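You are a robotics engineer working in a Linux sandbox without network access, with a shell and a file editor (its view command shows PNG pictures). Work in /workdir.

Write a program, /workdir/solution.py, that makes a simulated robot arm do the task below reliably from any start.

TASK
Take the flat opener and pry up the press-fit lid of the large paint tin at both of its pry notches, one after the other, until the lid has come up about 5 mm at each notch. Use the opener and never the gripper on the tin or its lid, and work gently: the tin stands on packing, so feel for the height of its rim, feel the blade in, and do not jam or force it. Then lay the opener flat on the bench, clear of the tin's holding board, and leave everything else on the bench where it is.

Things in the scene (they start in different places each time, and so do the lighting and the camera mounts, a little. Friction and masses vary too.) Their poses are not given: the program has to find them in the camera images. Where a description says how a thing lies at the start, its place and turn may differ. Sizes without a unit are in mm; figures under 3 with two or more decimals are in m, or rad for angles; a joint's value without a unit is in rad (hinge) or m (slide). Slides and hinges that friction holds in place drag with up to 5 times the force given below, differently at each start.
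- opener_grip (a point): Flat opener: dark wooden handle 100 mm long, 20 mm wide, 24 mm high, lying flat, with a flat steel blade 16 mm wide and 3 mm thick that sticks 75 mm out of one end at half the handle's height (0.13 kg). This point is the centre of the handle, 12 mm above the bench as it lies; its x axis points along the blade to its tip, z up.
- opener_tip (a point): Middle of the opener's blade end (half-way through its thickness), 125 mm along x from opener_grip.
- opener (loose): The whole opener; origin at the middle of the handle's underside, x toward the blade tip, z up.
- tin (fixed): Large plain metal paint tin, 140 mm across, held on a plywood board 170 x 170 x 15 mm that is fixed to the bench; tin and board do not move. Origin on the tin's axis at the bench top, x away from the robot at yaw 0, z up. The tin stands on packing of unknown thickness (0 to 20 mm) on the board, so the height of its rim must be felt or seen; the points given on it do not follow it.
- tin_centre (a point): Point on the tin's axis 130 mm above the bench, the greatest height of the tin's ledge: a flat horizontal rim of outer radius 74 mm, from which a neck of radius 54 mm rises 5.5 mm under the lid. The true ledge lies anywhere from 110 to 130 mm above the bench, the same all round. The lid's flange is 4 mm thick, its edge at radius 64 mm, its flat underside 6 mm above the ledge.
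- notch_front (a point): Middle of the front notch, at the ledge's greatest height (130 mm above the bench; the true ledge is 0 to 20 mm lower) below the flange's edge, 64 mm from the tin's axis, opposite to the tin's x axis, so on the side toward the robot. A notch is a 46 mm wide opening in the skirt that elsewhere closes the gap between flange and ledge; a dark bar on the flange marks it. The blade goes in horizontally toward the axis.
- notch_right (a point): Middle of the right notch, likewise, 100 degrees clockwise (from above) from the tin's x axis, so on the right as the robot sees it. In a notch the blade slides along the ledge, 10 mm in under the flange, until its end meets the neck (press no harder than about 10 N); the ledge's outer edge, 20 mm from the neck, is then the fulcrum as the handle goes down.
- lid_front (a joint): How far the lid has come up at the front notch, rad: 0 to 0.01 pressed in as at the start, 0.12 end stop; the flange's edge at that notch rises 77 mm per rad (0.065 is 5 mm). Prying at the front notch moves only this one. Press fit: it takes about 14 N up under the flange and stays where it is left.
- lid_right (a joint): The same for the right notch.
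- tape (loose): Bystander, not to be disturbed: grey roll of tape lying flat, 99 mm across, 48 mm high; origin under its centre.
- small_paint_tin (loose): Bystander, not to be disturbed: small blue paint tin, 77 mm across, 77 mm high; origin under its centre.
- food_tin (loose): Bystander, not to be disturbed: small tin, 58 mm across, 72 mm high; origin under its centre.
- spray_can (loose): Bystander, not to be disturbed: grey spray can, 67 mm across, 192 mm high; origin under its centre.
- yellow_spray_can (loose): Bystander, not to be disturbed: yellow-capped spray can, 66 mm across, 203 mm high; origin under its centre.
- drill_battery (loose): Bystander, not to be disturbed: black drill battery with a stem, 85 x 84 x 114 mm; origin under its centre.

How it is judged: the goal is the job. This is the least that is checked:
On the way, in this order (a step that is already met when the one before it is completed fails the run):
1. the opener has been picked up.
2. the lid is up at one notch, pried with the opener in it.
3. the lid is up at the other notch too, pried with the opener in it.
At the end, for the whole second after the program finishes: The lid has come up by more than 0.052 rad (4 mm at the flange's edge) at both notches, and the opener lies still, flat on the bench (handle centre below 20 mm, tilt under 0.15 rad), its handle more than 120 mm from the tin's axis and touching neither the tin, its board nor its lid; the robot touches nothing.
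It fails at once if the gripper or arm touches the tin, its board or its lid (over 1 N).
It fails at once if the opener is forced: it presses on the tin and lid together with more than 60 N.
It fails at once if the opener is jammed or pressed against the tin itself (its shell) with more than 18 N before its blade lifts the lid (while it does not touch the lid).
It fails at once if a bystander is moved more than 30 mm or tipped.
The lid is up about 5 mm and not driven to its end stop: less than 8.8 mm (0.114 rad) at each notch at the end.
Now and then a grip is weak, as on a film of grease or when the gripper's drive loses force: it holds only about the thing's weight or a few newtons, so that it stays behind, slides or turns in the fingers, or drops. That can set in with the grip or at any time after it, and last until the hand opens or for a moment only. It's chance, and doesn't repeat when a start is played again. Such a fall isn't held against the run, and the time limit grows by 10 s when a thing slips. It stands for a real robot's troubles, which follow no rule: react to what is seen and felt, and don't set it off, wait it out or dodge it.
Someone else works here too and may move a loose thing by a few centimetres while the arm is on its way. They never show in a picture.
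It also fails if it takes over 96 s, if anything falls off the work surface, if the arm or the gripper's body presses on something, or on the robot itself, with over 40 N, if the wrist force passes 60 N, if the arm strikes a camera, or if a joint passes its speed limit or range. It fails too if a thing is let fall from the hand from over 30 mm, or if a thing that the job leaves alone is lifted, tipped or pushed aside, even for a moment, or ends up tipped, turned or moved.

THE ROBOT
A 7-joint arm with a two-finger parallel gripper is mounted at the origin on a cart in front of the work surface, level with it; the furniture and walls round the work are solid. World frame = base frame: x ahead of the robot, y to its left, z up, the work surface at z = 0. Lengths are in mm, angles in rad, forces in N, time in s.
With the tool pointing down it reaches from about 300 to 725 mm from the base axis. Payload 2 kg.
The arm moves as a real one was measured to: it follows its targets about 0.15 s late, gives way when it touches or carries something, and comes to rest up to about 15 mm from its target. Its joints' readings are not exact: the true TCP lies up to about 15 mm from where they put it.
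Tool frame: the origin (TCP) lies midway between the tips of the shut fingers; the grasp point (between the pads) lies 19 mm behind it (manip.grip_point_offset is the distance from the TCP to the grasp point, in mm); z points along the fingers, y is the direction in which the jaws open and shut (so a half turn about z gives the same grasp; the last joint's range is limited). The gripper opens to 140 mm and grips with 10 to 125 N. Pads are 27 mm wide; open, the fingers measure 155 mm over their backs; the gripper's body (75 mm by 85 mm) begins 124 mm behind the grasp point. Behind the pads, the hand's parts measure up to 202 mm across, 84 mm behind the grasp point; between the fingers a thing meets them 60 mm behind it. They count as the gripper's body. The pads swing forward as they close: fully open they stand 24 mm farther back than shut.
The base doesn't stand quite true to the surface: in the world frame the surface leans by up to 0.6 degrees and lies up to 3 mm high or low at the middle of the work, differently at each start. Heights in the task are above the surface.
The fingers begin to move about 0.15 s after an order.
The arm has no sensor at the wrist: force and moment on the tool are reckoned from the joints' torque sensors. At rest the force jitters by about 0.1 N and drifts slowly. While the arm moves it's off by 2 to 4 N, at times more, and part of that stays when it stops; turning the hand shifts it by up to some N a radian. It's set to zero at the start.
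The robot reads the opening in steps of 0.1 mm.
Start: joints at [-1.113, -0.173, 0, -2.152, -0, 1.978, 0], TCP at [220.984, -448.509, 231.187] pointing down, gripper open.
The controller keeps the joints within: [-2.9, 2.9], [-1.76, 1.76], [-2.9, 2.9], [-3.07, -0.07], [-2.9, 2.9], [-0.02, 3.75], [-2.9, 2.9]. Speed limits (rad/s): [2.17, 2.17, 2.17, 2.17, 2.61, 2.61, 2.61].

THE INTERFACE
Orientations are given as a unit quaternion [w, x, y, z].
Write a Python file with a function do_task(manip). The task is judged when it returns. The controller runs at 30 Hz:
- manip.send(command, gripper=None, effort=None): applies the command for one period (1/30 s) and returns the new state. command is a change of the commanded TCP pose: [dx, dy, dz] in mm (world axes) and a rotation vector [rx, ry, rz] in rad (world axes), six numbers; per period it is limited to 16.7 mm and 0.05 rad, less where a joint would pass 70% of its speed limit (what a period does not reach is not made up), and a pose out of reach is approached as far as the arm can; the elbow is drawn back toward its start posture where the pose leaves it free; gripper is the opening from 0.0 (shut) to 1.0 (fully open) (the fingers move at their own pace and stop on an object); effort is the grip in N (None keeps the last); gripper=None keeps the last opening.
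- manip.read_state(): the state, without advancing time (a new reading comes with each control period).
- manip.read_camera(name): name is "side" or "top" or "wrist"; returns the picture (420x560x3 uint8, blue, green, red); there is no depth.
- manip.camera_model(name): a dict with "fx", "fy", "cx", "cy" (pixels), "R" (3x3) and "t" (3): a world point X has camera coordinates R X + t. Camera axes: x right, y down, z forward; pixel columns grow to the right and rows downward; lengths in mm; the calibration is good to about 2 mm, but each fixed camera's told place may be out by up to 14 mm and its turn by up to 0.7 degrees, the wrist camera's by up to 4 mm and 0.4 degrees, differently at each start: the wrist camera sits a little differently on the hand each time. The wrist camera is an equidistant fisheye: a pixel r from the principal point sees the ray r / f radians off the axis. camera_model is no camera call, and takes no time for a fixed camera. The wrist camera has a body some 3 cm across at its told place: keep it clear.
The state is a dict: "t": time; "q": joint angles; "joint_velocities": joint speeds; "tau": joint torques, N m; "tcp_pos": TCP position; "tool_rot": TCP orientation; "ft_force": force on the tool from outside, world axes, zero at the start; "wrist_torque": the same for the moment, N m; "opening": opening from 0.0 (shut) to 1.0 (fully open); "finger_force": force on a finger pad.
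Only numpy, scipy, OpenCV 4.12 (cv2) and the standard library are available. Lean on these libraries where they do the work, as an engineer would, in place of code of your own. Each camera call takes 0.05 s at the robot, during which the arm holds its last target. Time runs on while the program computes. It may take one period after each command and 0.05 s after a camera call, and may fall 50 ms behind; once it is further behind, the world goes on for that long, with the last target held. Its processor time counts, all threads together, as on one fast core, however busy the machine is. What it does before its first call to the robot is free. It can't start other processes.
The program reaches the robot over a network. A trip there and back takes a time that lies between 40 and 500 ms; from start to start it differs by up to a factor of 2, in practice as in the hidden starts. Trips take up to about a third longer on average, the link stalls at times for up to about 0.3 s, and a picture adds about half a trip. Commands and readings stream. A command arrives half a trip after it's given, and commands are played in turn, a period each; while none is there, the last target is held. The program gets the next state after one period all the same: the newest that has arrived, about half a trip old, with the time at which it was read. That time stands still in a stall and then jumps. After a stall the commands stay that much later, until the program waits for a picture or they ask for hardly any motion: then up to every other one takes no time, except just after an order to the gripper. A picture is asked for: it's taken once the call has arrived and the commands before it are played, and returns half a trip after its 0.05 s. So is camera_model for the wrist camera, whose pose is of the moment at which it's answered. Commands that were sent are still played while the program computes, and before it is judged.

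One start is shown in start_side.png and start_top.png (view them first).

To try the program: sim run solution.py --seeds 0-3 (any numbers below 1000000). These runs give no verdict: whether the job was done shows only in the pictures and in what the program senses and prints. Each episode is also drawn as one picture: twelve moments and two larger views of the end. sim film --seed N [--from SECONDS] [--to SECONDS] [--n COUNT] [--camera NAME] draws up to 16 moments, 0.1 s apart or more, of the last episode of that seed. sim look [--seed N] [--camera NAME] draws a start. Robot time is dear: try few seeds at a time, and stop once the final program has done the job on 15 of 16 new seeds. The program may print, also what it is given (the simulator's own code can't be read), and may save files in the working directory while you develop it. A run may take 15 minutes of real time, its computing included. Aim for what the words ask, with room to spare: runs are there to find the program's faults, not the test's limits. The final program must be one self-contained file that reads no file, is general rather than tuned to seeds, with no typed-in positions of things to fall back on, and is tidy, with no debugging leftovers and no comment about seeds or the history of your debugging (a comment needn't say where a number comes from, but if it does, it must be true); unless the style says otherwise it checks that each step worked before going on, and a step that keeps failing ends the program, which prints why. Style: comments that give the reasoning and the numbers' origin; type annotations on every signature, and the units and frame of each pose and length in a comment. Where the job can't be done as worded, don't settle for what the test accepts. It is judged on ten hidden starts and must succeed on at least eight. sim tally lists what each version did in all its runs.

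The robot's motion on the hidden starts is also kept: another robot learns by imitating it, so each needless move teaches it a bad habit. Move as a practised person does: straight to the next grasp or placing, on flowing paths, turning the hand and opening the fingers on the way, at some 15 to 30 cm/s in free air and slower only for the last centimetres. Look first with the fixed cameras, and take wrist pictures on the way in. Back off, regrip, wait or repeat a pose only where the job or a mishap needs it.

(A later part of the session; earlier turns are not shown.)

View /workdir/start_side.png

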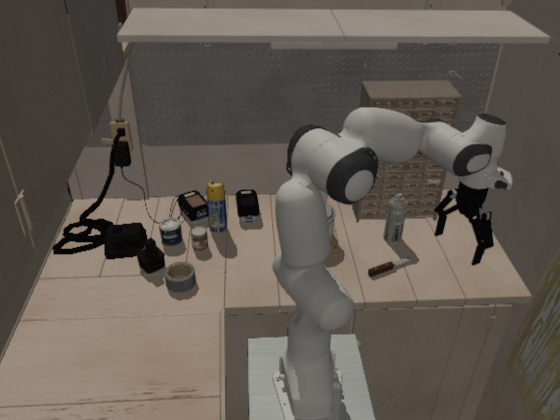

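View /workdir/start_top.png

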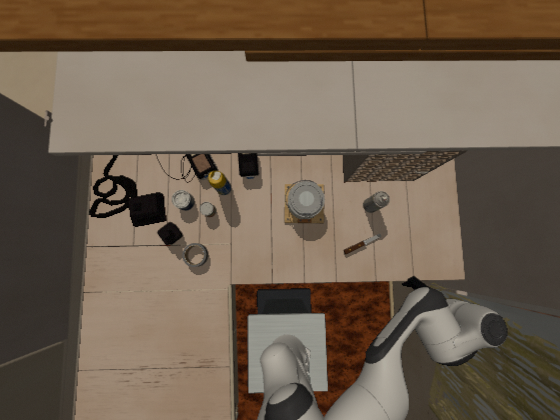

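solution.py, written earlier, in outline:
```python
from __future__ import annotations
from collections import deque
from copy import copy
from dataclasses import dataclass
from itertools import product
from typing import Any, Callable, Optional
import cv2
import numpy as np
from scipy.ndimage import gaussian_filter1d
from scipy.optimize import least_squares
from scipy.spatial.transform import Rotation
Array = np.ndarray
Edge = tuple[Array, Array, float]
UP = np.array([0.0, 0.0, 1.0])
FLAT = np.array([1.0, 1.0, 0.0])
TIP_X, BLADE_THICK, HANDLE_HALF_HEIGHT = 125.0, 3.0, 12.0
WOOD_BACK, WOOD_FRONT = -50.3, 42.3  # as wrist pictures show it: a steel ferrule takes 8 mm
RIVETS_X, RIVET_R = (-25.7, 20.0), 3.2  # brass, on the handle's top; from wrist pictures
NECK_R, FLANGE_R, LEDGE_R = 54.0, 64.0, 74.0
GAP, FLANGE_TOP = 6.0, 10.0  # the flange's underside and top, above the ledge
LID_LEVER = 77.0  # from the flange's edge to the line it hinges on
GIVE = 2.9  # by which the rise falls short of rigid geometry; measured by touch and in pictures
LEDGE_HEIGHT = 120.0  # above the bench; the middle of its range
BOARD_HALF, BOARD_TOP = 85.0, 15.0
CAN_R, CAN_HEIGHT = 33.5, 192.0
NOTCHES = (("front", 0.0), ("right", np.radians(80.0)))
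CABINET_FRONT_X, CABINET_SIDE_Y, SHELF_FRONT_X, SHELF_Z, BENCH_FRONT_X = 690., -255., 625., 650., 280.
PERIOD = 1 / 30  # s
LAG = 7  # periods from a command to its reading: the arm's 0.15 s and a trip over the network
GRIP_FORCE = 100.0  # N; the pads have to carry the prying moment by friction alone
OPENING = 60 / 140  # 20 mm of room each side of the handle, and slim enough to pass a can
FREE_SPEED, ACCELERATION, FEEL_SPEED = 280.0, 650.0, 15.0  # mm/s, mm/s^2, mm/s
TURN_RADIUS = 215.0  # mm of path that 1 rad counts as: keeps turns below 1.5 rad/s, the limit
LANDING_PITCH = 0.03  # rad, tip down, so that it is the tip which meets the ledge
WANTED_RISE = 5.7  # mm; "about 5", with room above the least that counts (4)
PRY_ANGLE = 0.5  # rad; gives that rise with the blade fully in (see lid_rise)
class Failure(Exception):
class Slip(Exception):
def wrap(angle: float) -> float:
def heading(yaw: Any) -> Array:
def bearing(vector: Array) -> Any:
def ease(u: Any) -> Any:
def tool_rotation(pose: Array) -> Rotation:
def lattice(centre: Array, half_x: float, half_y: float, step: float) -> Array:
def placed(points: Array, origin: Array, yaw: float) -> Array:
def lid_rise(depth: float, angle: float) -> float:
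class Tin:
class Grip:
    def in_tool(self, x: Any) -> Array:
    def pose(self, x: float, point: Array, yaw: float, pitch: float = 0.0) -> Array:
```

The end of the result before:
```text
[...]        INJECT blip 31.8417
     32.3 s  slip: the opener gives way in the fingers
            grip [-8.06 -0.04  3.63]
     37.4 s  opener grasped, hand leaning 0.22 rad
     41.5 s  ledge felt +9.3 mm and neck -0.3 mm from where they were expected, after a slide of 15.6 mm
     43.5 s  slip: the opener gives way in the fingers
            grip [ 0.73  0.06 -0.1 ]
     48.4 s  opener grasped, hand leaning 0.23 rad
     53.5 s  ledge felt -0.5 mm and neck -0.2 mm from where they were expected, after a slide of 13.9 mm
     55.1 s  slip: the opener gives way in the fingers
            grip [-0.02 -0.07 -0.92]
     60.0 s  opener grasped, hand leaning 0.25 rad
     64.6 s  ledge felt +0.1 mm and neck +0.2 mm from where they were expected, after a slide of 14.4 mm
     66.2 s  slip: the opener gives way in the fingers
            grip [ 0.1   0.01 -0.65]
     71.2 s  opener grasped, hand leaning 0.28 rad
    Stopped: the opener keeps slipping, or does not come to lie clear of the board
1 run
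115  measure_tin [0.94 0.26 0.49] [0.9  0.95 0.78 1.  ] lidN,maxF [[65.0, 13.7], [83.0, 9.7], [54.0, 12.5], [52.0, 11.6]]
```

```bash
cd /workdir && cp d/r115.pk d/r115a.pk; grep -n "seed 115" o.txt; tail -3 o.txt; cat v6.py; cat v2.py; python3 v6.py 115; sim film --seed 115 --from 4 --to 34 --n 16 --camera side
```

View /workdir/m.png

```text
1:seed 115: ran (72.61 s, 0.38 s of it while the program computed)
36:seed 115 drawn, picture: /workdir/pics/film_76_115.png
    d/s_71240680.pk
seed 115 drawn, picture: /workdir/pics/film_76_115.png
1 run
from t8 import *;from plot import plot
def segs(L):
    tags=[l['tag'] for l in L]
    for i in range(1,len(L)):
        if tags[i-1]=='lever' and tags[i]!='lever':
            k=i-1
            while tags[k]=='lever':k-=1
            k0=k
            while tags[k0]=='feel':k0-=1
            yield k0+1,k+1,i
def true(l):
    tw=jacobians(l['q'],l['tcp_pos'])[0]@JOINT_OFFSETS;R=Rotation.from_rotvec(tw[3:])*Rotation.from_quat(l['tool_rot'],scalar_first=True);return l['tcp_pos']+tw[:3],R
if __name__=='__main__':
  A=[];B=[];rows=[];tg=[]
  for s in sys.argv[1].split(','):
    L,P,J=pickle.load(open(f'd/r{s}.pk','rb'))
    for k0,k,i in list(segs(L))[:3]:
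        z=L[k0+3:k0+22];F0=np.mean([l['ft_force'] for l in z],0);M0=np.mean([l['wrist_torque'] for l in z],0);h=heading(L[k]['goal'][3]);n=np.cross(UP,h)
        for l in L[k0:k]:
            p,R=true(l);F=l['ft_force']-F0;A.append(np.cross(R.apply(UP),F)@n);B.append((l['wrist_torque']-M0-np.cross(R.apply(l['focus'])/1000,F))@n)
        p,R=true(L[k-1]);ful=p+R.apply(L[k]['focus'])-20*h-1.5*UP;l0=L[k-1]['goal'][4]-.03
        for j,l in enumerate(L[k-25:i+14]):
            p,R=true(l);F=l['ft_force']-F0;th=l0-R.as_euler('ZYX')[1];tip=p+R.apply(l['focus'])-ful
            M=l['wrist_torque']-M0+np.cross(p-351*R.apply(UP)-ful,F)/1000
            rows.append([th,tip@(np.cos(th)*h+np.sin(th)*UP),tip@(np.cos(th)*UP-np.sin(th)*h)-1.5,tip@n,F@h,F@n,F[2],M@n,M@h]);tg.append(s+l['tag'][:2])
  A,B=np.array(A),np.array(B);print('D',A@B/(A@A));r=np.array(rows)
  plot([('tilt',r[:,0]),('depth',r[:,1].clip(12,24)),('above, lateral',r[:,2:4].clip(-6,6)),('F in,left,up',r[:,4:7]),('M about fulcrum: pitch, roll',r[:,7:9])],np.arange(len(r))/30,'m.png',tg,W=2000)
from plot import *;from solution import *;import pickle,sys
s,t0,t1=sys.argv[1],float(sys.argv[2]),float(sys.argv[3])
L,P,J=pickle.load(open(f'd/r{s}.pk','rb'));L=[l for l in L if t0<=l['t']<=t1];g=lambda k:np.array([l[k] for l in L]);t=g('t')
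R=Rotation.from_quat(g('tool_rot'),scalar_first=True);tip=g('tcp_pos')+R.apply(g('focus'));go=g('goal');gt=go[:,:3]+tool_rotation(go).apply(g('focus'))
T=J['tin'];h=heading(go[:,3]);l=heading(go[:,3]+np.pi/2);d=lambda v:np.c_[(v*h).sum(1),(v*l).sum(1),v[:,2]]
o=np.r_[T['base'][:2],T['ledge']+1.5];a,b=d(tip-o),d(gt-o)
F=g('ft_force');e=R.as_euler('ZYX')
plot([('radius meas,goal',np.clip(-np.c_[a[:,0],b[:,0]],40,100)),('height meas,goal; lateral',np.clip(np.c_[a[:,2],b[:,2],a[:,1]],-12,30)),('lean',np.c_[e[:,1],go[:,4]]),('F in,left,up',d(F)),('trim',d(g('trim'))),('M',d(g('wrist_torque')))],t,'m.png',g('tag'))
D 0.32102109451458316
picture: /workdir/pics/part_0_115.png
```

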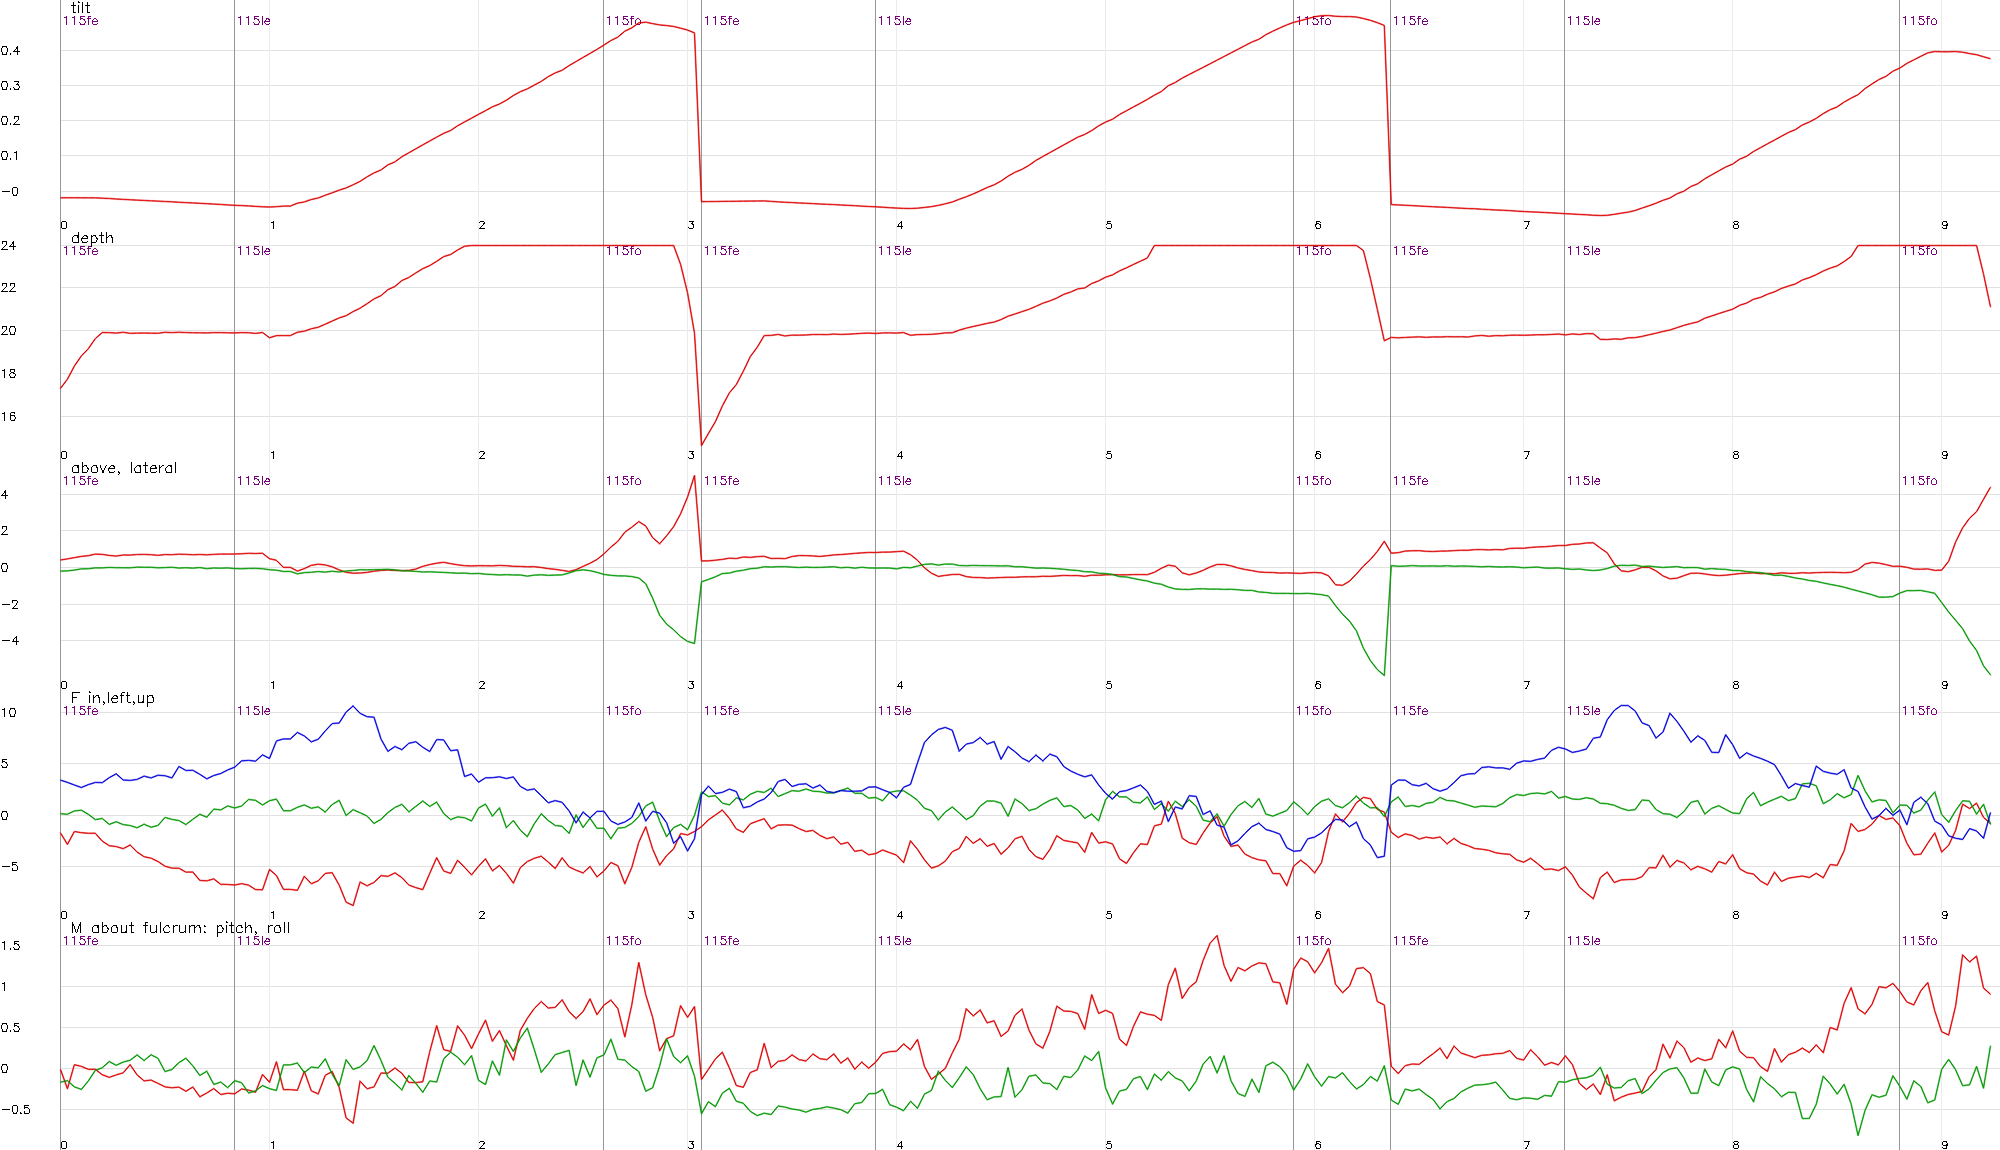

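```bash
cd /workdir && python3 v2.py 115a 8.5 34; cp m.png m3.png; sed -i 's/clip(12,24)/clip(14,30)/' v6.py; python3 v6.py 111,113,43,35
```

View /workdir/m3.png

View /workdir/m.png

```text
D 0.2720889760377301
```

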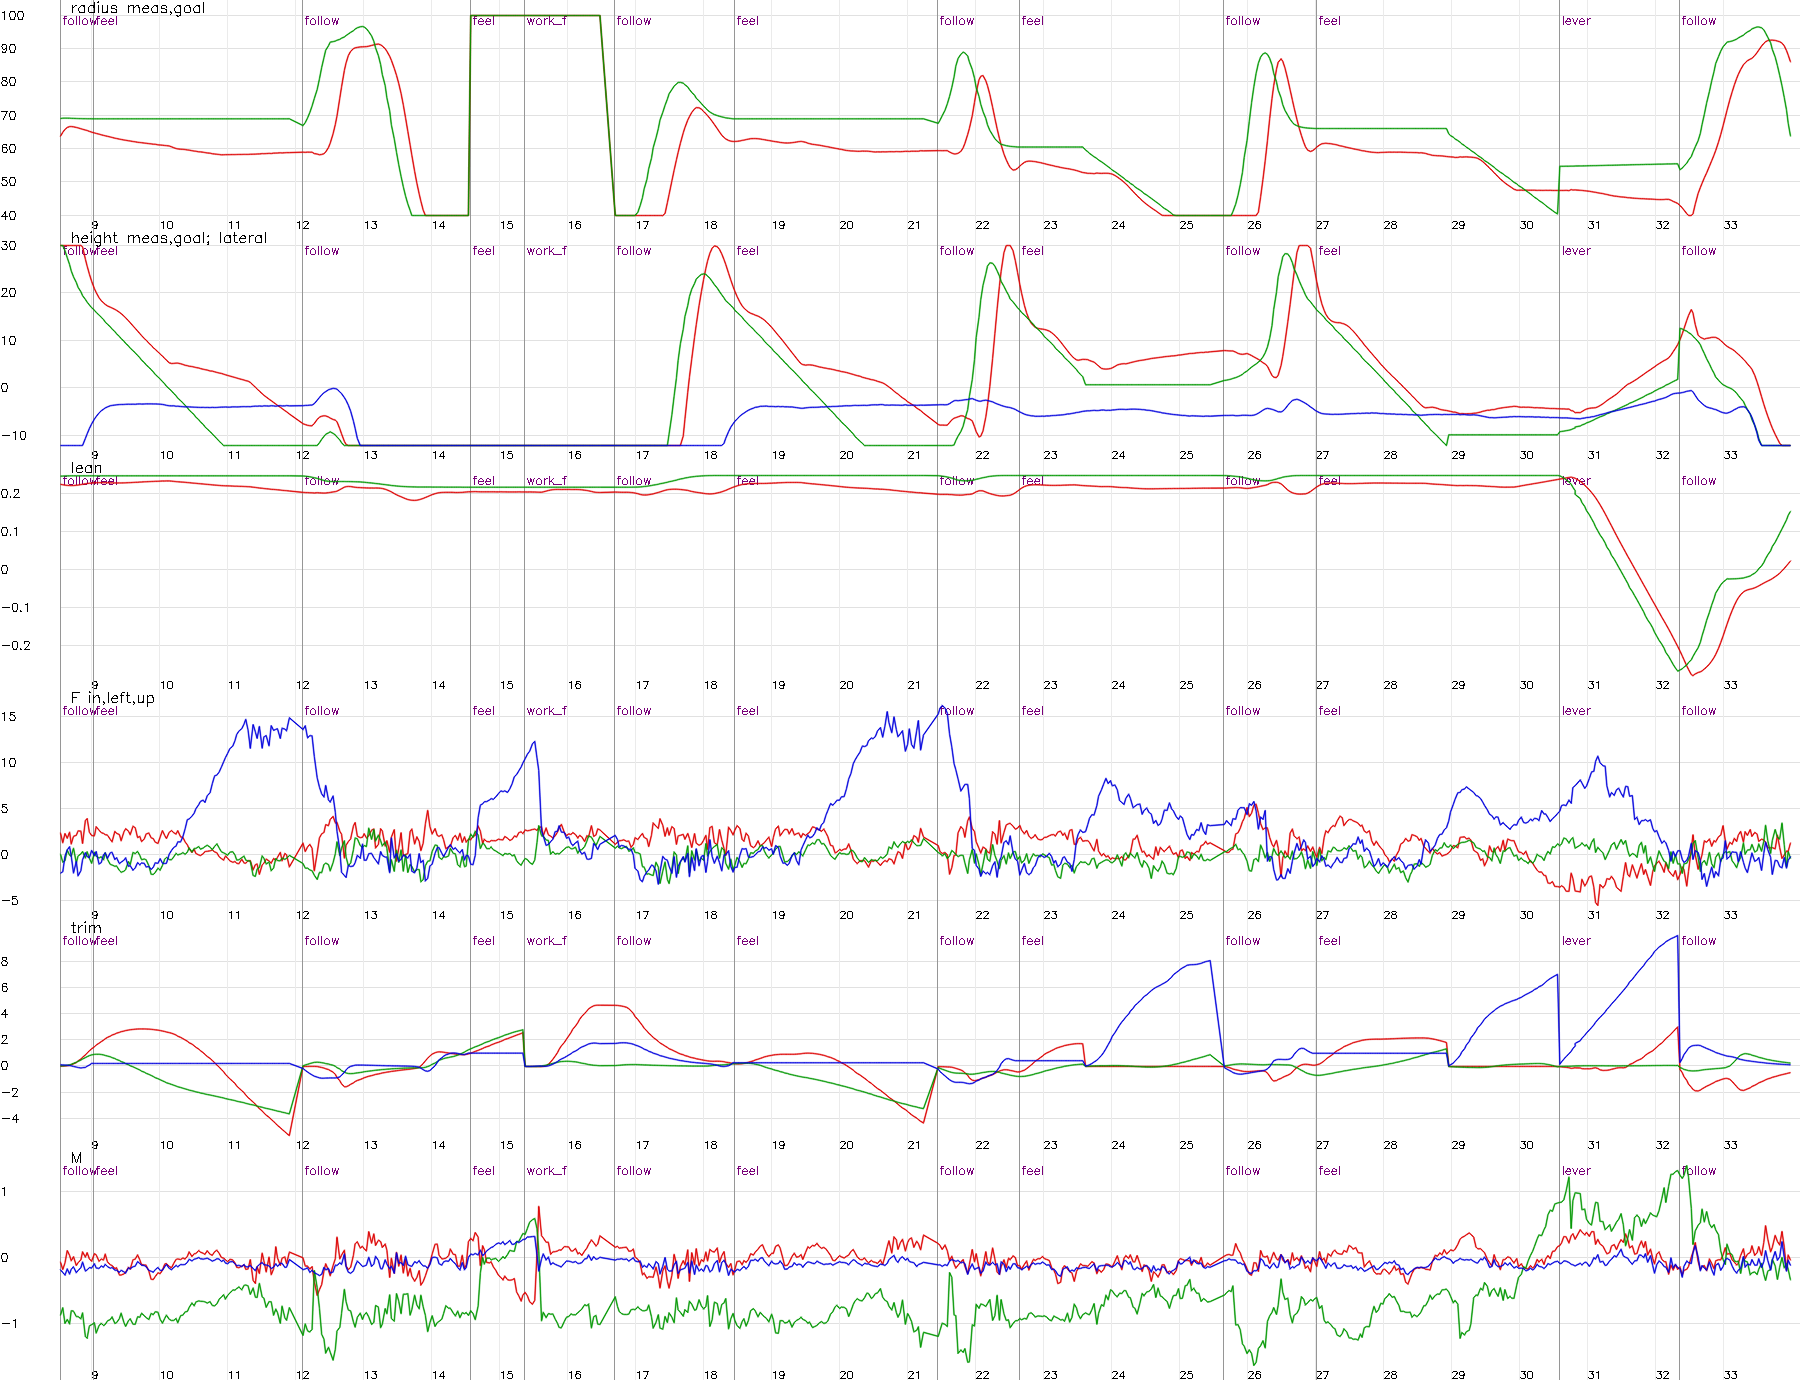

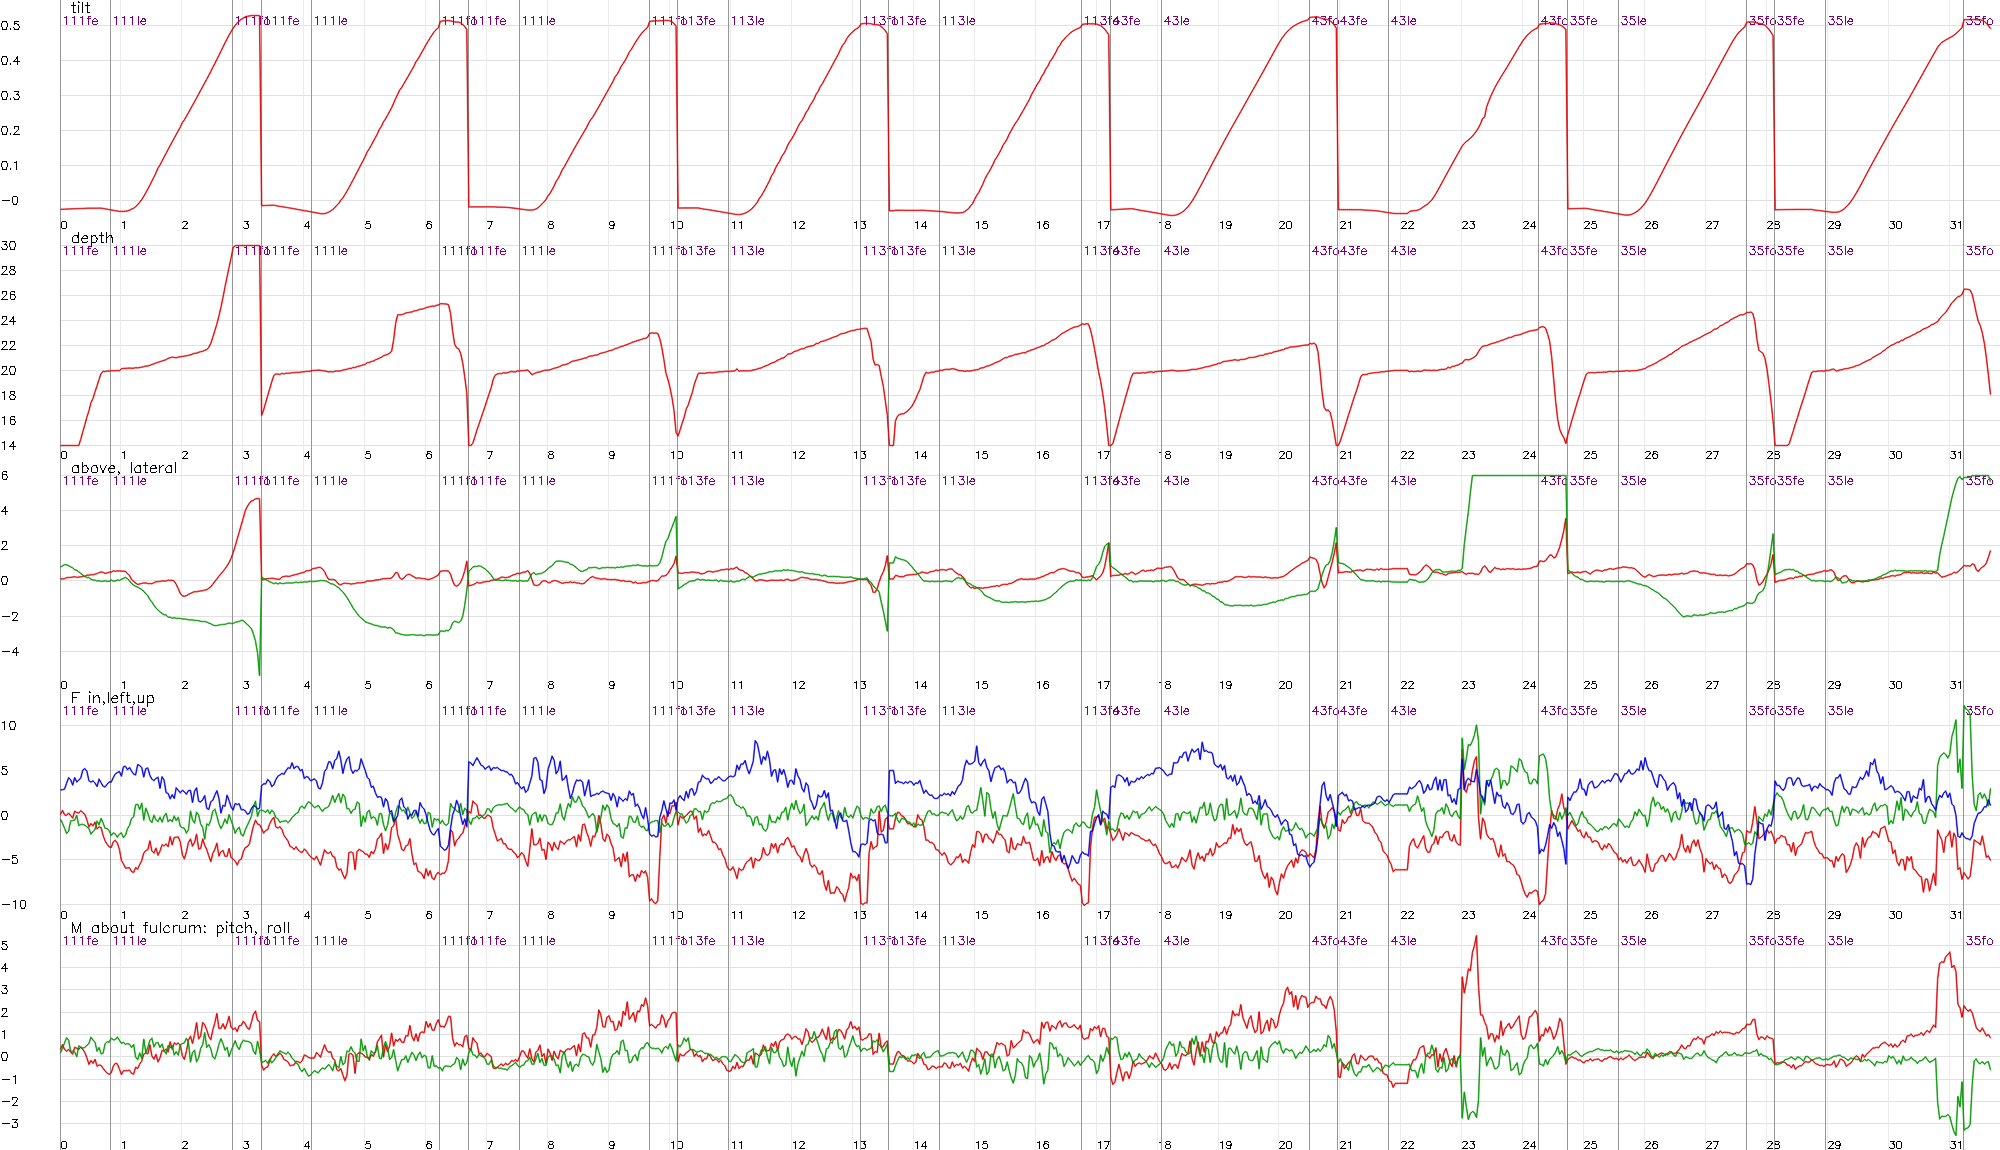

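```bash
cd /workdir && sim film --seed 43 --from 21.5 --to 24 --n 4 --camera side; cp pics/part_0_43.png a.png 2>/dev/null; ls -t pics | head -3; sim film --seed 35 --from 24 --to 25.5 --n 4 --camera top; ls -t pics | head -3; cat > c1.py <<'P'
from solution import *;import pickle,glob,sys
def frames(q):
    fr=np.eye(4);o=[]
    for (a,d,al),an in zip(LINKS,q):
        c,s,ca,sa=np.cos(an),np.sin(an),np.cos(al),np.sin(al)
        fr=fr@np.array([[c,-s,0,a],[s*ca,c*ca,-sa,-d*sa],[s*sa,c*sa,ca,d*ca],[0,0,0,1]]);o.append(fr)
    return o
if __name__=='__main__':
  for s,t0,t1 in(('43',21.5,24),('35',24.2,25.4)):
    L,P,J=pickle.load(open(f'd/r{s}.pk','rb'))
    for l in [l for l in L if t0<l['t']<t1][::3]:
        f=frames(np.array(l['q'])+JOINT_OFFSETS)
        print(s,round(l['t'],2),np.round(l['ft_force']),np.round(l['wrist_torque'],1),'tcp',np.round(l['tcp_pos']),'fl',f[6][:3,3].round(),'j6',f[5][:3,3].round(),'q',np.round(l['q'],2))
P
python3 c1.py
```

```text
picture: /workdir/pics/part_1_43.png
part_1_43.png
part_0_115.png
film_76_115.png
picture: /workdir/pics/part_2_35.png
part_2_35.png
part_1_43.png
part_0_115.png
43 21.53 [-5. -5.  4.] [-0.8 -0.5 -0.5] tcp [ 630. -281.  127.] fl [ 635. -234.  363.] j6 [ 554. -195.  468.] q [-0.3   0.45 -0.05 -1.63 -0.17  2.1  -1.69]
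43 21.63 [-4. -4.  2.] [-0.8 -0.8 -0.5] tcp [ 629. -281.  127.] fl [ 634. -236.  363.] j6 [ 553. -197.  468.] q [-0.3   0.45 -0.05 -1.63 -0.16  2.1  -1.7 ]
43 21.73 [-1. -6.  3.] [-0.9 -0.8 -0.3] tcp [ 628. -281.  126.] fl [ 633. -239.  362.] j6 [ 552. -200.  468.] q [-0.31  0.45 -0.05 -1.63 -0.15  2.1  -1.71]
43 21.83 [-3. -4.  4.] [-0.6 -0.9 -0.5] tcp [ 628. -281.  123.] fl [ 632. -245.  361.] j6 [ 550. -206.  466.] q [-0.32  0.45 -0.05 -1.63 -0.12  2.1  -1.73]
43 21.93 [-4. -4.  3.] [-0.1 -0.7 -0.4] tcp [ 628. -281.  120.] fl [ 630. -252.  359.] j6 [ 549. -214.  465.] q [-0.34  0.46 -0.05 -1.62 -0.09  2.1  -1.76]
43 22.03 [-4. -3.  2.] [-0.1 -0.7 -0.5] tcp [ 628. -280.  117.] fl [ 628. -259.  356.] j6 [ 547. -222.  463.] q [-0.36  0.46 -0.04 -1.62 -0.05  2.1  -1.79]
43 22.13 [-3. -4.  2.] [-0.2 -0.6 -0.4] tcp [ 627. -280.  114.] fl [ 627. -266.  354.] j6 [ 546. -230.  461.] q [-0.38  0.47 -0.03 -1.61 -0.02  2.09 -1.81]
43 22.23 [-3. -5.  3.] [-0.4 -0.5 -0.3] tcp [ 627. -279.  111.] fl [ 626. -273.  351.] j6 [ 546. -238.  459.] q [-0.4   0.48 -0.02 -1.59  0.01  2.09 -1.84]
43 22.33 [-8.  2.  4.] [-1.7 -0.3  0.6] tcp [ 627. -279.  109.] fl [ 625. -278.  349.] j6 [ 545. -244.  457.] q [-0.41  0.49 -0.01 -1.59  0.03  2.08 -1.88]
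43 22.43 [-10.   5.   4.] [-2.1  0.1  1.1] tcp [ 626. -278.  108.] fl [ 624. -281.  348.] j6 [ 544. -248.  456.] q [-0.43  0.49 -0.01 -1.59  0.04  2.07 -1.91]
43 22.53 [-11.  -1.   4.] [-2.2  0.6  0.9] tcp [ 622. -276.  106.] fl [ 621. -285.  345.] j6 [ 542. -253.  455.] q [-0.44  0.49  0.   -1.58  0.06  2.06 -1.95]
43 22.61 [-4. -2.  1.] [-1.   0.5  0. ] tcp [ 619. -275.  103.] fl [ 618. -291.  343.] j6 [ 541. -261.  454.] q [-0.46  0.5   0.   -1.58  0.09  2.04 -1.96]
43 22.73 [-7. -4.  4.] [-0.7  0.9  0.1] tcp [ 617. -273.   98.] fl [ 616. -303.  336.] j6 [ 540. -277.  448.] q [-0.49  0.53  0.02 -1.55  0.14  2.01 -1.98]
43 22.83 [-8. -5.  2.] [-1.2  0.8  0. ] tcp [ 617. -272.   95.] fl [ 615. -311.  331.] j6 [ 540. -286.  445.] q [-0.51  0.55  0.03 -1.52  0.16  1.99 -1.99]
43 22.93 [-7. -6.  1.] [-1.5  1.1  0.3] tcp [ 617. -271.   92.] fl [ 615. -316.  328.] j6 [ 540. -294.  442.] q [-0.53  0.56  0.04 -1.51  0.18  1.97 -2.01]
43 23.03 [-7. -6.  1.] [-2.2  1.2  0.4] tcp [ 617. -270.   90.] fl [ 614. -322.  324.] j6 [ 540. -302.  439.] q [-0.55  0.58  0.05 -1.49  0.2   1.96 -2.03]
43 23.13 [-8. -7.  0.] [-2.6  1.   0.1] tcp [ 617. -269.   88.] fl [ 613. -328.  320.] j6 [ 540. -310.  435.] q [-0.57  0.59  0.06 -1.47  0.22  1.94 -2.05]
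43 23.23 [-10.  -8.  -1.] [-2.7  1.   0. ] tcp [ 617. -268.   85.] fl [ 613. -333.  315.] j6 [ 539. -317.  432.] q [-0.59  0.61  0.07 -1.46  0.24  1.93 -2.06]
43 23.33 [ -9. -10.   0.] [-3.2  1.4  0.5] tcp [ 617. -266.   83.] fl [ 612. -337.  312.] j6 [ 539. -323.  429.] q [-0.6   0.62  0.08 -1.44  0.26  1.91 -2.07]
43 23.43 [-8. -9. -1.] [-3.8  1.6  0.8] tcp [ 618. -266.   82.] fl [ 612. -340.  310.] j6 [ 539. -327.  427.] q [-0.61  0.64  0.08 -1.43  0.26  1.9  -2.08]
43 23.79 [-11. -11.  -4.] [-3.6  1.7  0.8] tcp [ 619. -265.   81.] fl [ 614. -343.  307.] j6 [ 542. -333.  425.] q [-0.62  0.66  0.09 -1.4   0.27  1.88 -2.09]
43 23.89 [-10.  -9.  -3.] [-3.7  1.8  0.8] tcp [ 619. -265.   81.] fl [ 615. -344.  307.] j6 [ 542. -333.  425.] q [-0.62  0.66  0.1  -1.4   0.27  1.88 -2.09]
43 23.99 [-3. -1. -2.] [-0.8 -0.3 -0.5] tcp [ 618. -267.   80.] fl [ 613. -346.  306.] j6 [ 540. -335.  423.] q [-0.63  0.66  0.1  -1.4   0.27  1.88 -2.09]
35 24.23 [ 1. -1. -0.] [-1.3 -0.3 -0. ] tcp [ 629. -209.  100.] fl [ 627. -254.  335.] j6 [ 550. -237.  449.] q [-0.44  0.5   0.03 -1.59  0.2   2.01 -2.04]
35 24.33 [-1. -3.  0.] [-1.8 -0.1  0.1] tcp [ 629. -208.   98.] fl [ 627. -260.  331.] j6 [ 551. -246.  446.] q [-0.45  0.52  0.04 -1.57  0.22  1.99 -2.06]
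35 24.43 [ 2. -5.  3.] [-2.  -0.6 -0.3] tcp [ 628. -207.   95.] fl [ 627. -266.  327.] j6 [ 551. -254.  442.] q [-0.47  0.54  0.05 -1.55  0.24  1.97 -2.08]
35 24.53 [ 0. -5.  1.] [-2.3 -0.3 -0.1] tcp [ 628. -206.   93.] fl [ 627. -272.  323.] j6 [ 552. -262.  439.] q [-0.49  0.55  0.06 -1.53  0.26  1.95 -2.1 ]
35 24.63 [ 1. -4. -1.] [-2.6 -0.4 -0.1] tcp [ 628. -204.   91.] fl [ 627. -278.  318.] j6 [ 552. -271.  435.] q [-0.51  0.57  0.07 -1.51  0.28  1.93 -2.11]
35 24.73 [-6.  1.  1.] [-3.8 -0.9  0.7] tcp [ 628. -203.   89.] fl [ 627. -282.  315.] j6 [ 553. -276.  432.] q [-0.53  0.59  0.08 -1.5   0.29  1.92 -2.14]
35 24.83 [-5.  1.  1.] [-3.9 -1.   0.7] tcp [ 629. -202.   88.] fl [ 627. -284.  313.] j6 [ 553. -279.  430.] q [-0.53  0.59  0.09 -1.49  0.3   1.91 -2.16]
35 24.93 [-9.  2. -0.] [-3.6 -0.8  0.8] tcp [ 628. -201.   88.] fl [ 627. -285.  312.] j6 [ 553. -281.  430.] q [-0.54  0.6   0.09 -1.49  0.3   1.9  -2.17]
35 25.03 [-5. -2. -4.] [-3.5 -0.7  0. ] tcp [ 626. -200.   87.] fl [ 625. -288.  310.] j6 [ 552. -285.  428.] q [-0.55  0.6   0.09 -1.48  0.31  1.89 -2.18]
35 25.32 [-11.  -3.  -4.] [-3.7 -0.1  0.6] tcp [ 625. -199.   86.] fl [ 624. -293.  306.] j6 [ 552. -293.  424.] q [-0.57  0.62  0.1  -1.47  0.33  1.87 -2.18]
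```

View /workdir/pics/part_1_43.png

View /workdir/pics/part_2_35.png

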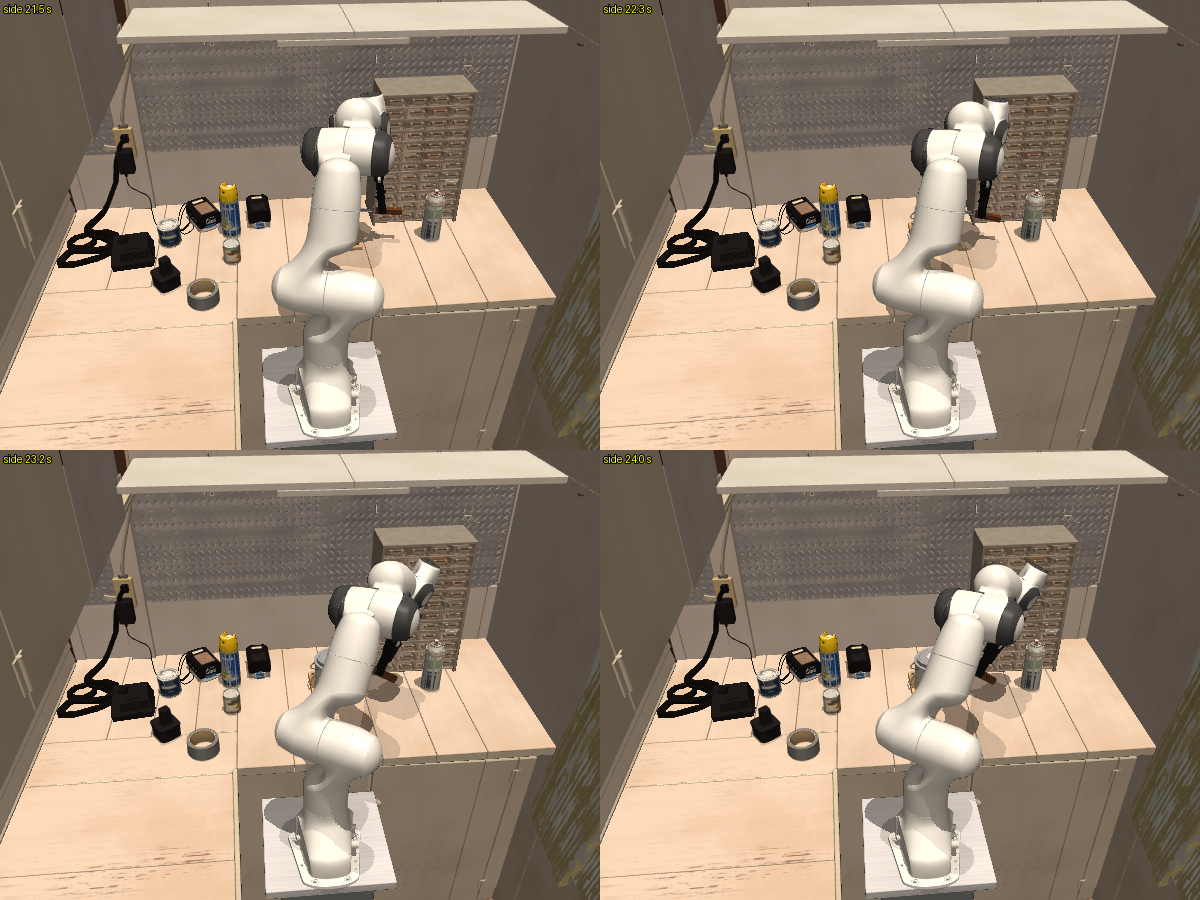

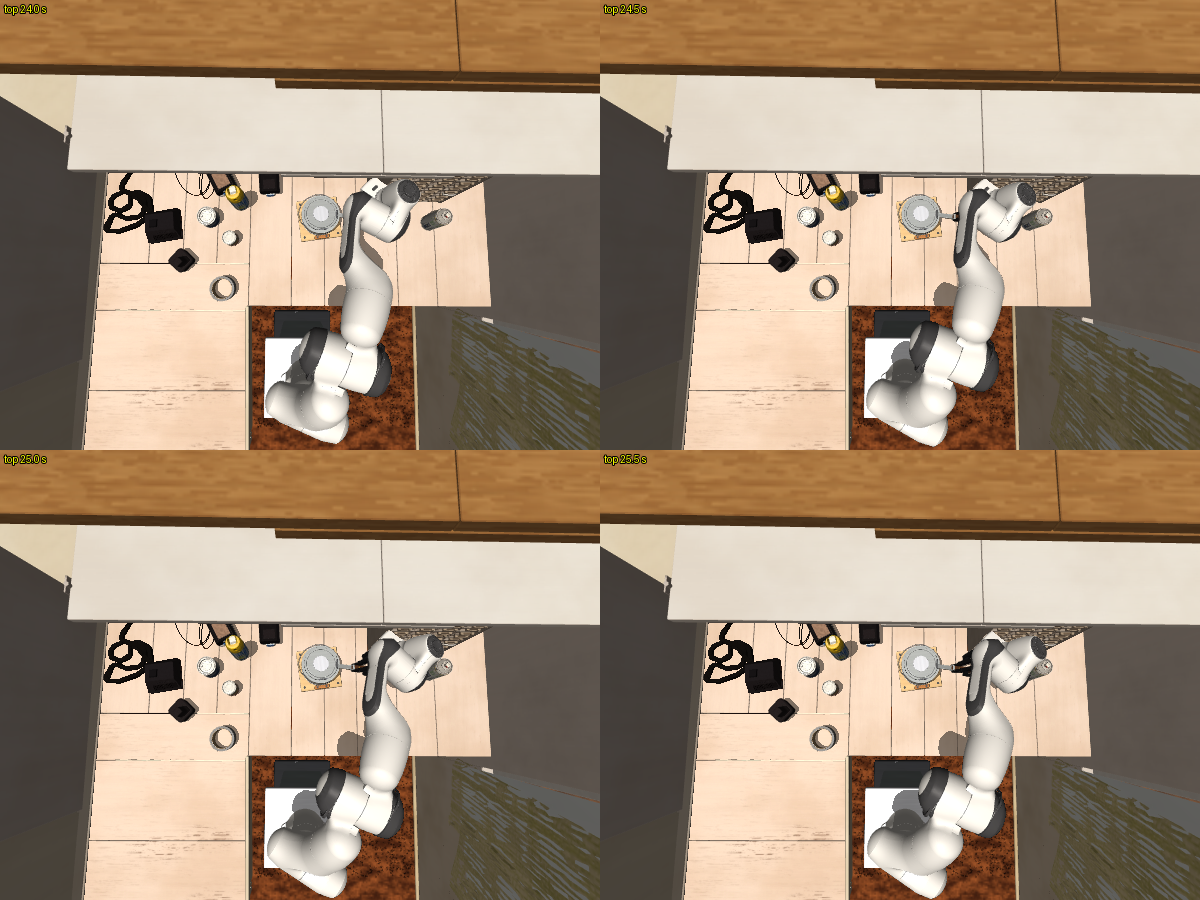

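```bash
cd /workdir && ls; ls d | head -80 | tr '\n' ' '; cat t8.py | head -30; ls d/*.png 2>/dev/null | wc -l
```

```text
c1.py
cal.py
d
dev.py
dev.sh
devtail.py
ed.py
fake.py
fine.py
gt.py
inj.py
inj.tpl
kin.py
lib0.py
m.png
m2.png
m3.png
o.txt
p0.py
p1.py
p2.py
p3.py
p4.py
per.py
pics
plot.py
solution.py
start_side.png
start_top.png
t1.py
t10.py
t2.py
t3.py
t4.py
t5.py
t6.py
t7.py
t8.py
t9.py
top
touch.py
v1.py
v2.py
v3.py
v4.py
v5.py
v6.py
v7.py
v8.py
c_-43.pk c_-46.pk c_-61.pk c_59.pk c_92.pk e1.pk g14.pk g20.pk g23.pk g24.pk g32.pk g8.pk r0.pk r1.pk r100.pk r101.pk r102.pk r103.pk r104.pk r105.pk r110.pk r111.pk r112.pk r113.pk r114.pk r115.pk r115a.pk r14.pk r19.pk r2.pk r22.pk r24.pk r26.pk r29.pk r3.pk r32.pk r34.pk r35.pk r4.pk r43.pk r44.pk r47.pk r5.pk r6.pk r7.pk r8.pk r9.pk st14.pk st19.pk st20.pk st23.pk st24.pk st25.pk st29.pk st32.pk st34.pk st44.pk st47.pk st8.pk from solution import *;import pickle,sys,solution as S
np.set_printoptions(precision=2,suppress=True)
def W(p,J):
    st=p[3];tw=jacobians(st['q'],st['tcp_pos'])[0]@JOINT_OFFSETS
    R=Rotation.from_rotvec(tw[3:])*Rotation.from_quat(st['tool_rot'],scalar_first=True);rot=J['mr']@R.inv().as_matrix();return View(p[1],J['lens'],rot,J['ms']-rot@(st['tcp_pos']+tw[:3]),True)
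if __name__=='__main__':
  for s in sys.argv[1].split(','):
    L,P,J=pickle.load(open(f'd/r{s}.pk','rb'));T=Tin(**J['tin']);print(T)
    for p in P:
        if p[4]=='sight_opener':
            w=W(p,J);y=bearing(Rotation.from_quat(p[3]['tool_rot'],scalar_first=True).apply([1,0,0]))
            m,yy=find_handle(w,p[3]['tcp_pos']*FLAT+22*UP,220,T);y+=wrap(2*(yy-y))/2;q=fit_handle(w,np.r_[(m+4*heading(y))[:2],12,y],38);print(s,m,q,blade_vote(w,m,y))
0
```

```bash
cd /workdir && ls top | wc -l; ls top | head -5; head -20 t7.py; head -20 fake.py; head t10.py
```

```text
48
0.png
1.png
10.png
11.png
12.png
from solution import *;import pickle
np.set_printoptions(precision=2,suppress=True)
def V(p): return View(p[1],p[2],p[2]['R'],p[2]['t'],p[0]=='wrist')
for s,b,g in ((8,4.2,[593.5,89.5,.34,111.6]),(14,9,[581,-87,.22,118]),(20,6.2,[603,60,.27,124]),(23,13.7,[526.5,-37,.22,128.5]),(24,5,[546,115,.49,127.5]),(32,9.4,[554.6,45.1,.33,125.6])):
    L,P=pickle.load(open(f'd/g{s}.pk','rb'));w=V(P[3]);tw=bearing(w.eye-[g[0],g[1],0])
    near = heading(tw + np.linspace(-1.2, 1.2, 30));far = heading(tw + np.linspace(1.4, 2 * np.pi - 1.4, 40))
    def ring(p): return [(p+74*near,w.light,.15),(p+10*UP+64*near,w.light,.15),(p+74*far,-w.warm,.1)]
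    r,sh=fit_edges(w,ring,np.array([g[0],g[1],g[3]]),np.array([10,10,10.]),(3,2,1.5))
    ls=[np.linspace([-85,78,0],[-85,-78,0],20),np.linspace([-78,-85,0],[78,-85,0],20),np.linspace([-45,85,0],[-80,85,0],10)]
    def brd(p): return [(placed(l,np.r_[r[:2],p[i]],p[3]),w.yellow,.15) for i,l in enumerate(ls)]
    q,sh2=fit_edges(w,brd,np.array([b,b,b+4,g[2]]),np.array([30,30,30,.1]),(5,3,1.5))
    def brd(p): return [(placed(l,p[:3],p[3]),w.yellow,.15) for i,l in enumerate(ls)]
    q2,sh3=fit_edges(w,brd,np.array([*r[:2],b,g[2]]),np.array([30,30,30,.1]),(5,3,1.5))
    print(s,b,'ring',r,np.array(sh),'board z front,right,left',q,np.array(sh2),'free',q2,np.array(sh3))
import numpy as np,kin,solution as S
from solution import *
class Fake:
    def __init__(s,q,fs,delay):
        s.q=q.copy();s.qc=q.copy();s.f=S.FRICTION*fs;s.t=0;s.buf=[q.copy()]*delay;T=kin.frames(q,350.5)[-1];s.p=T[:3,3].copy();s.R=Rotation.from_matrix(T[:3,:3]);s.v=np.zeros(7)
    def read_state(s):
        T=kin.frames(s.q,350.5)[-1];return dict(t=s.t,q=s.q.copy(),tcp_pos=T[:3,3],tool_rot=Rotation.from_matrix(T[:3,:3]).as_quat(scalar_first=True),ft_force=np.zeros(3),opening=.1,finger_force=100)
    def camera_model(s,n): return dict(R=np.eye(3),t=np.zeros(3))
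    def send(s,c,**k):
        s.p=s.p+c[:3];s.R=Rotation.from_rotvec(c[3:])*s.R
        for i in range(2):
            T=kin.frames(s.qc,350.5)[-1];J=kin.jac(s.qc);Ji=np.linalg.pinv(J)
            s.qc=s.qc+Ji@np.r_[(s.p-T[:3,3])/1000,(s.R*Rotation.from_matrix(T[:3,:3]).inv()).as_rotvec()]+(np.eye(7)-Ji@J)@(kin.Q0*[0,1,1,1,1,1,0]-s.qc*[0,1,1,1,1,1,0])*.02*(i==0)
        s.buf.append(s.qc.copy());qc=s.buf.pop(0);_,J=jacobians(s.q,s.p)
        K=J.T@S.FLANGE_SPRING@J+S.JOINT_SPRING;B=J.T@np.diag([37,37,37,2,2,2.])@J+np.diag([4,6,5,5,3,2,1.]);M=J.T@np.diag([4,4,4,.03,.03,.02])@J+np.diag([.5,.6,.4,.4,.1,.1,.1])
        h=1/60;A=M/h+B+h*K
        for _ in range(2):
            r=K@(qc-s.q)+np.array([0,.65,0,-.45,0,0,0])+M@s.v/h;v=s.v.copy()
            for it in range(12):
                for i in range(7):
from t8 import *
X=[]
for s in '0,1,2,3,4,8,14,19,29'.split(','):
    L,P,J=pickle.load(open(f'd/r{s}.pk','rb'));T=Tin(**J['tin'])
    p=[p for p in P if p[4]=='sight_opener'][0];im=p[1][...,0].astype(float);r=[]
    for c in (slice(217,222),slice(312,317)):
        d=-np.diff(im[210:228,c].mean(1));k=d.argmax();w=d[k-1:k+2].clip(0);r.append(210.5+k+(w[2]-w[0])/w.sum())
    print(s,np.round(r,1))
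```

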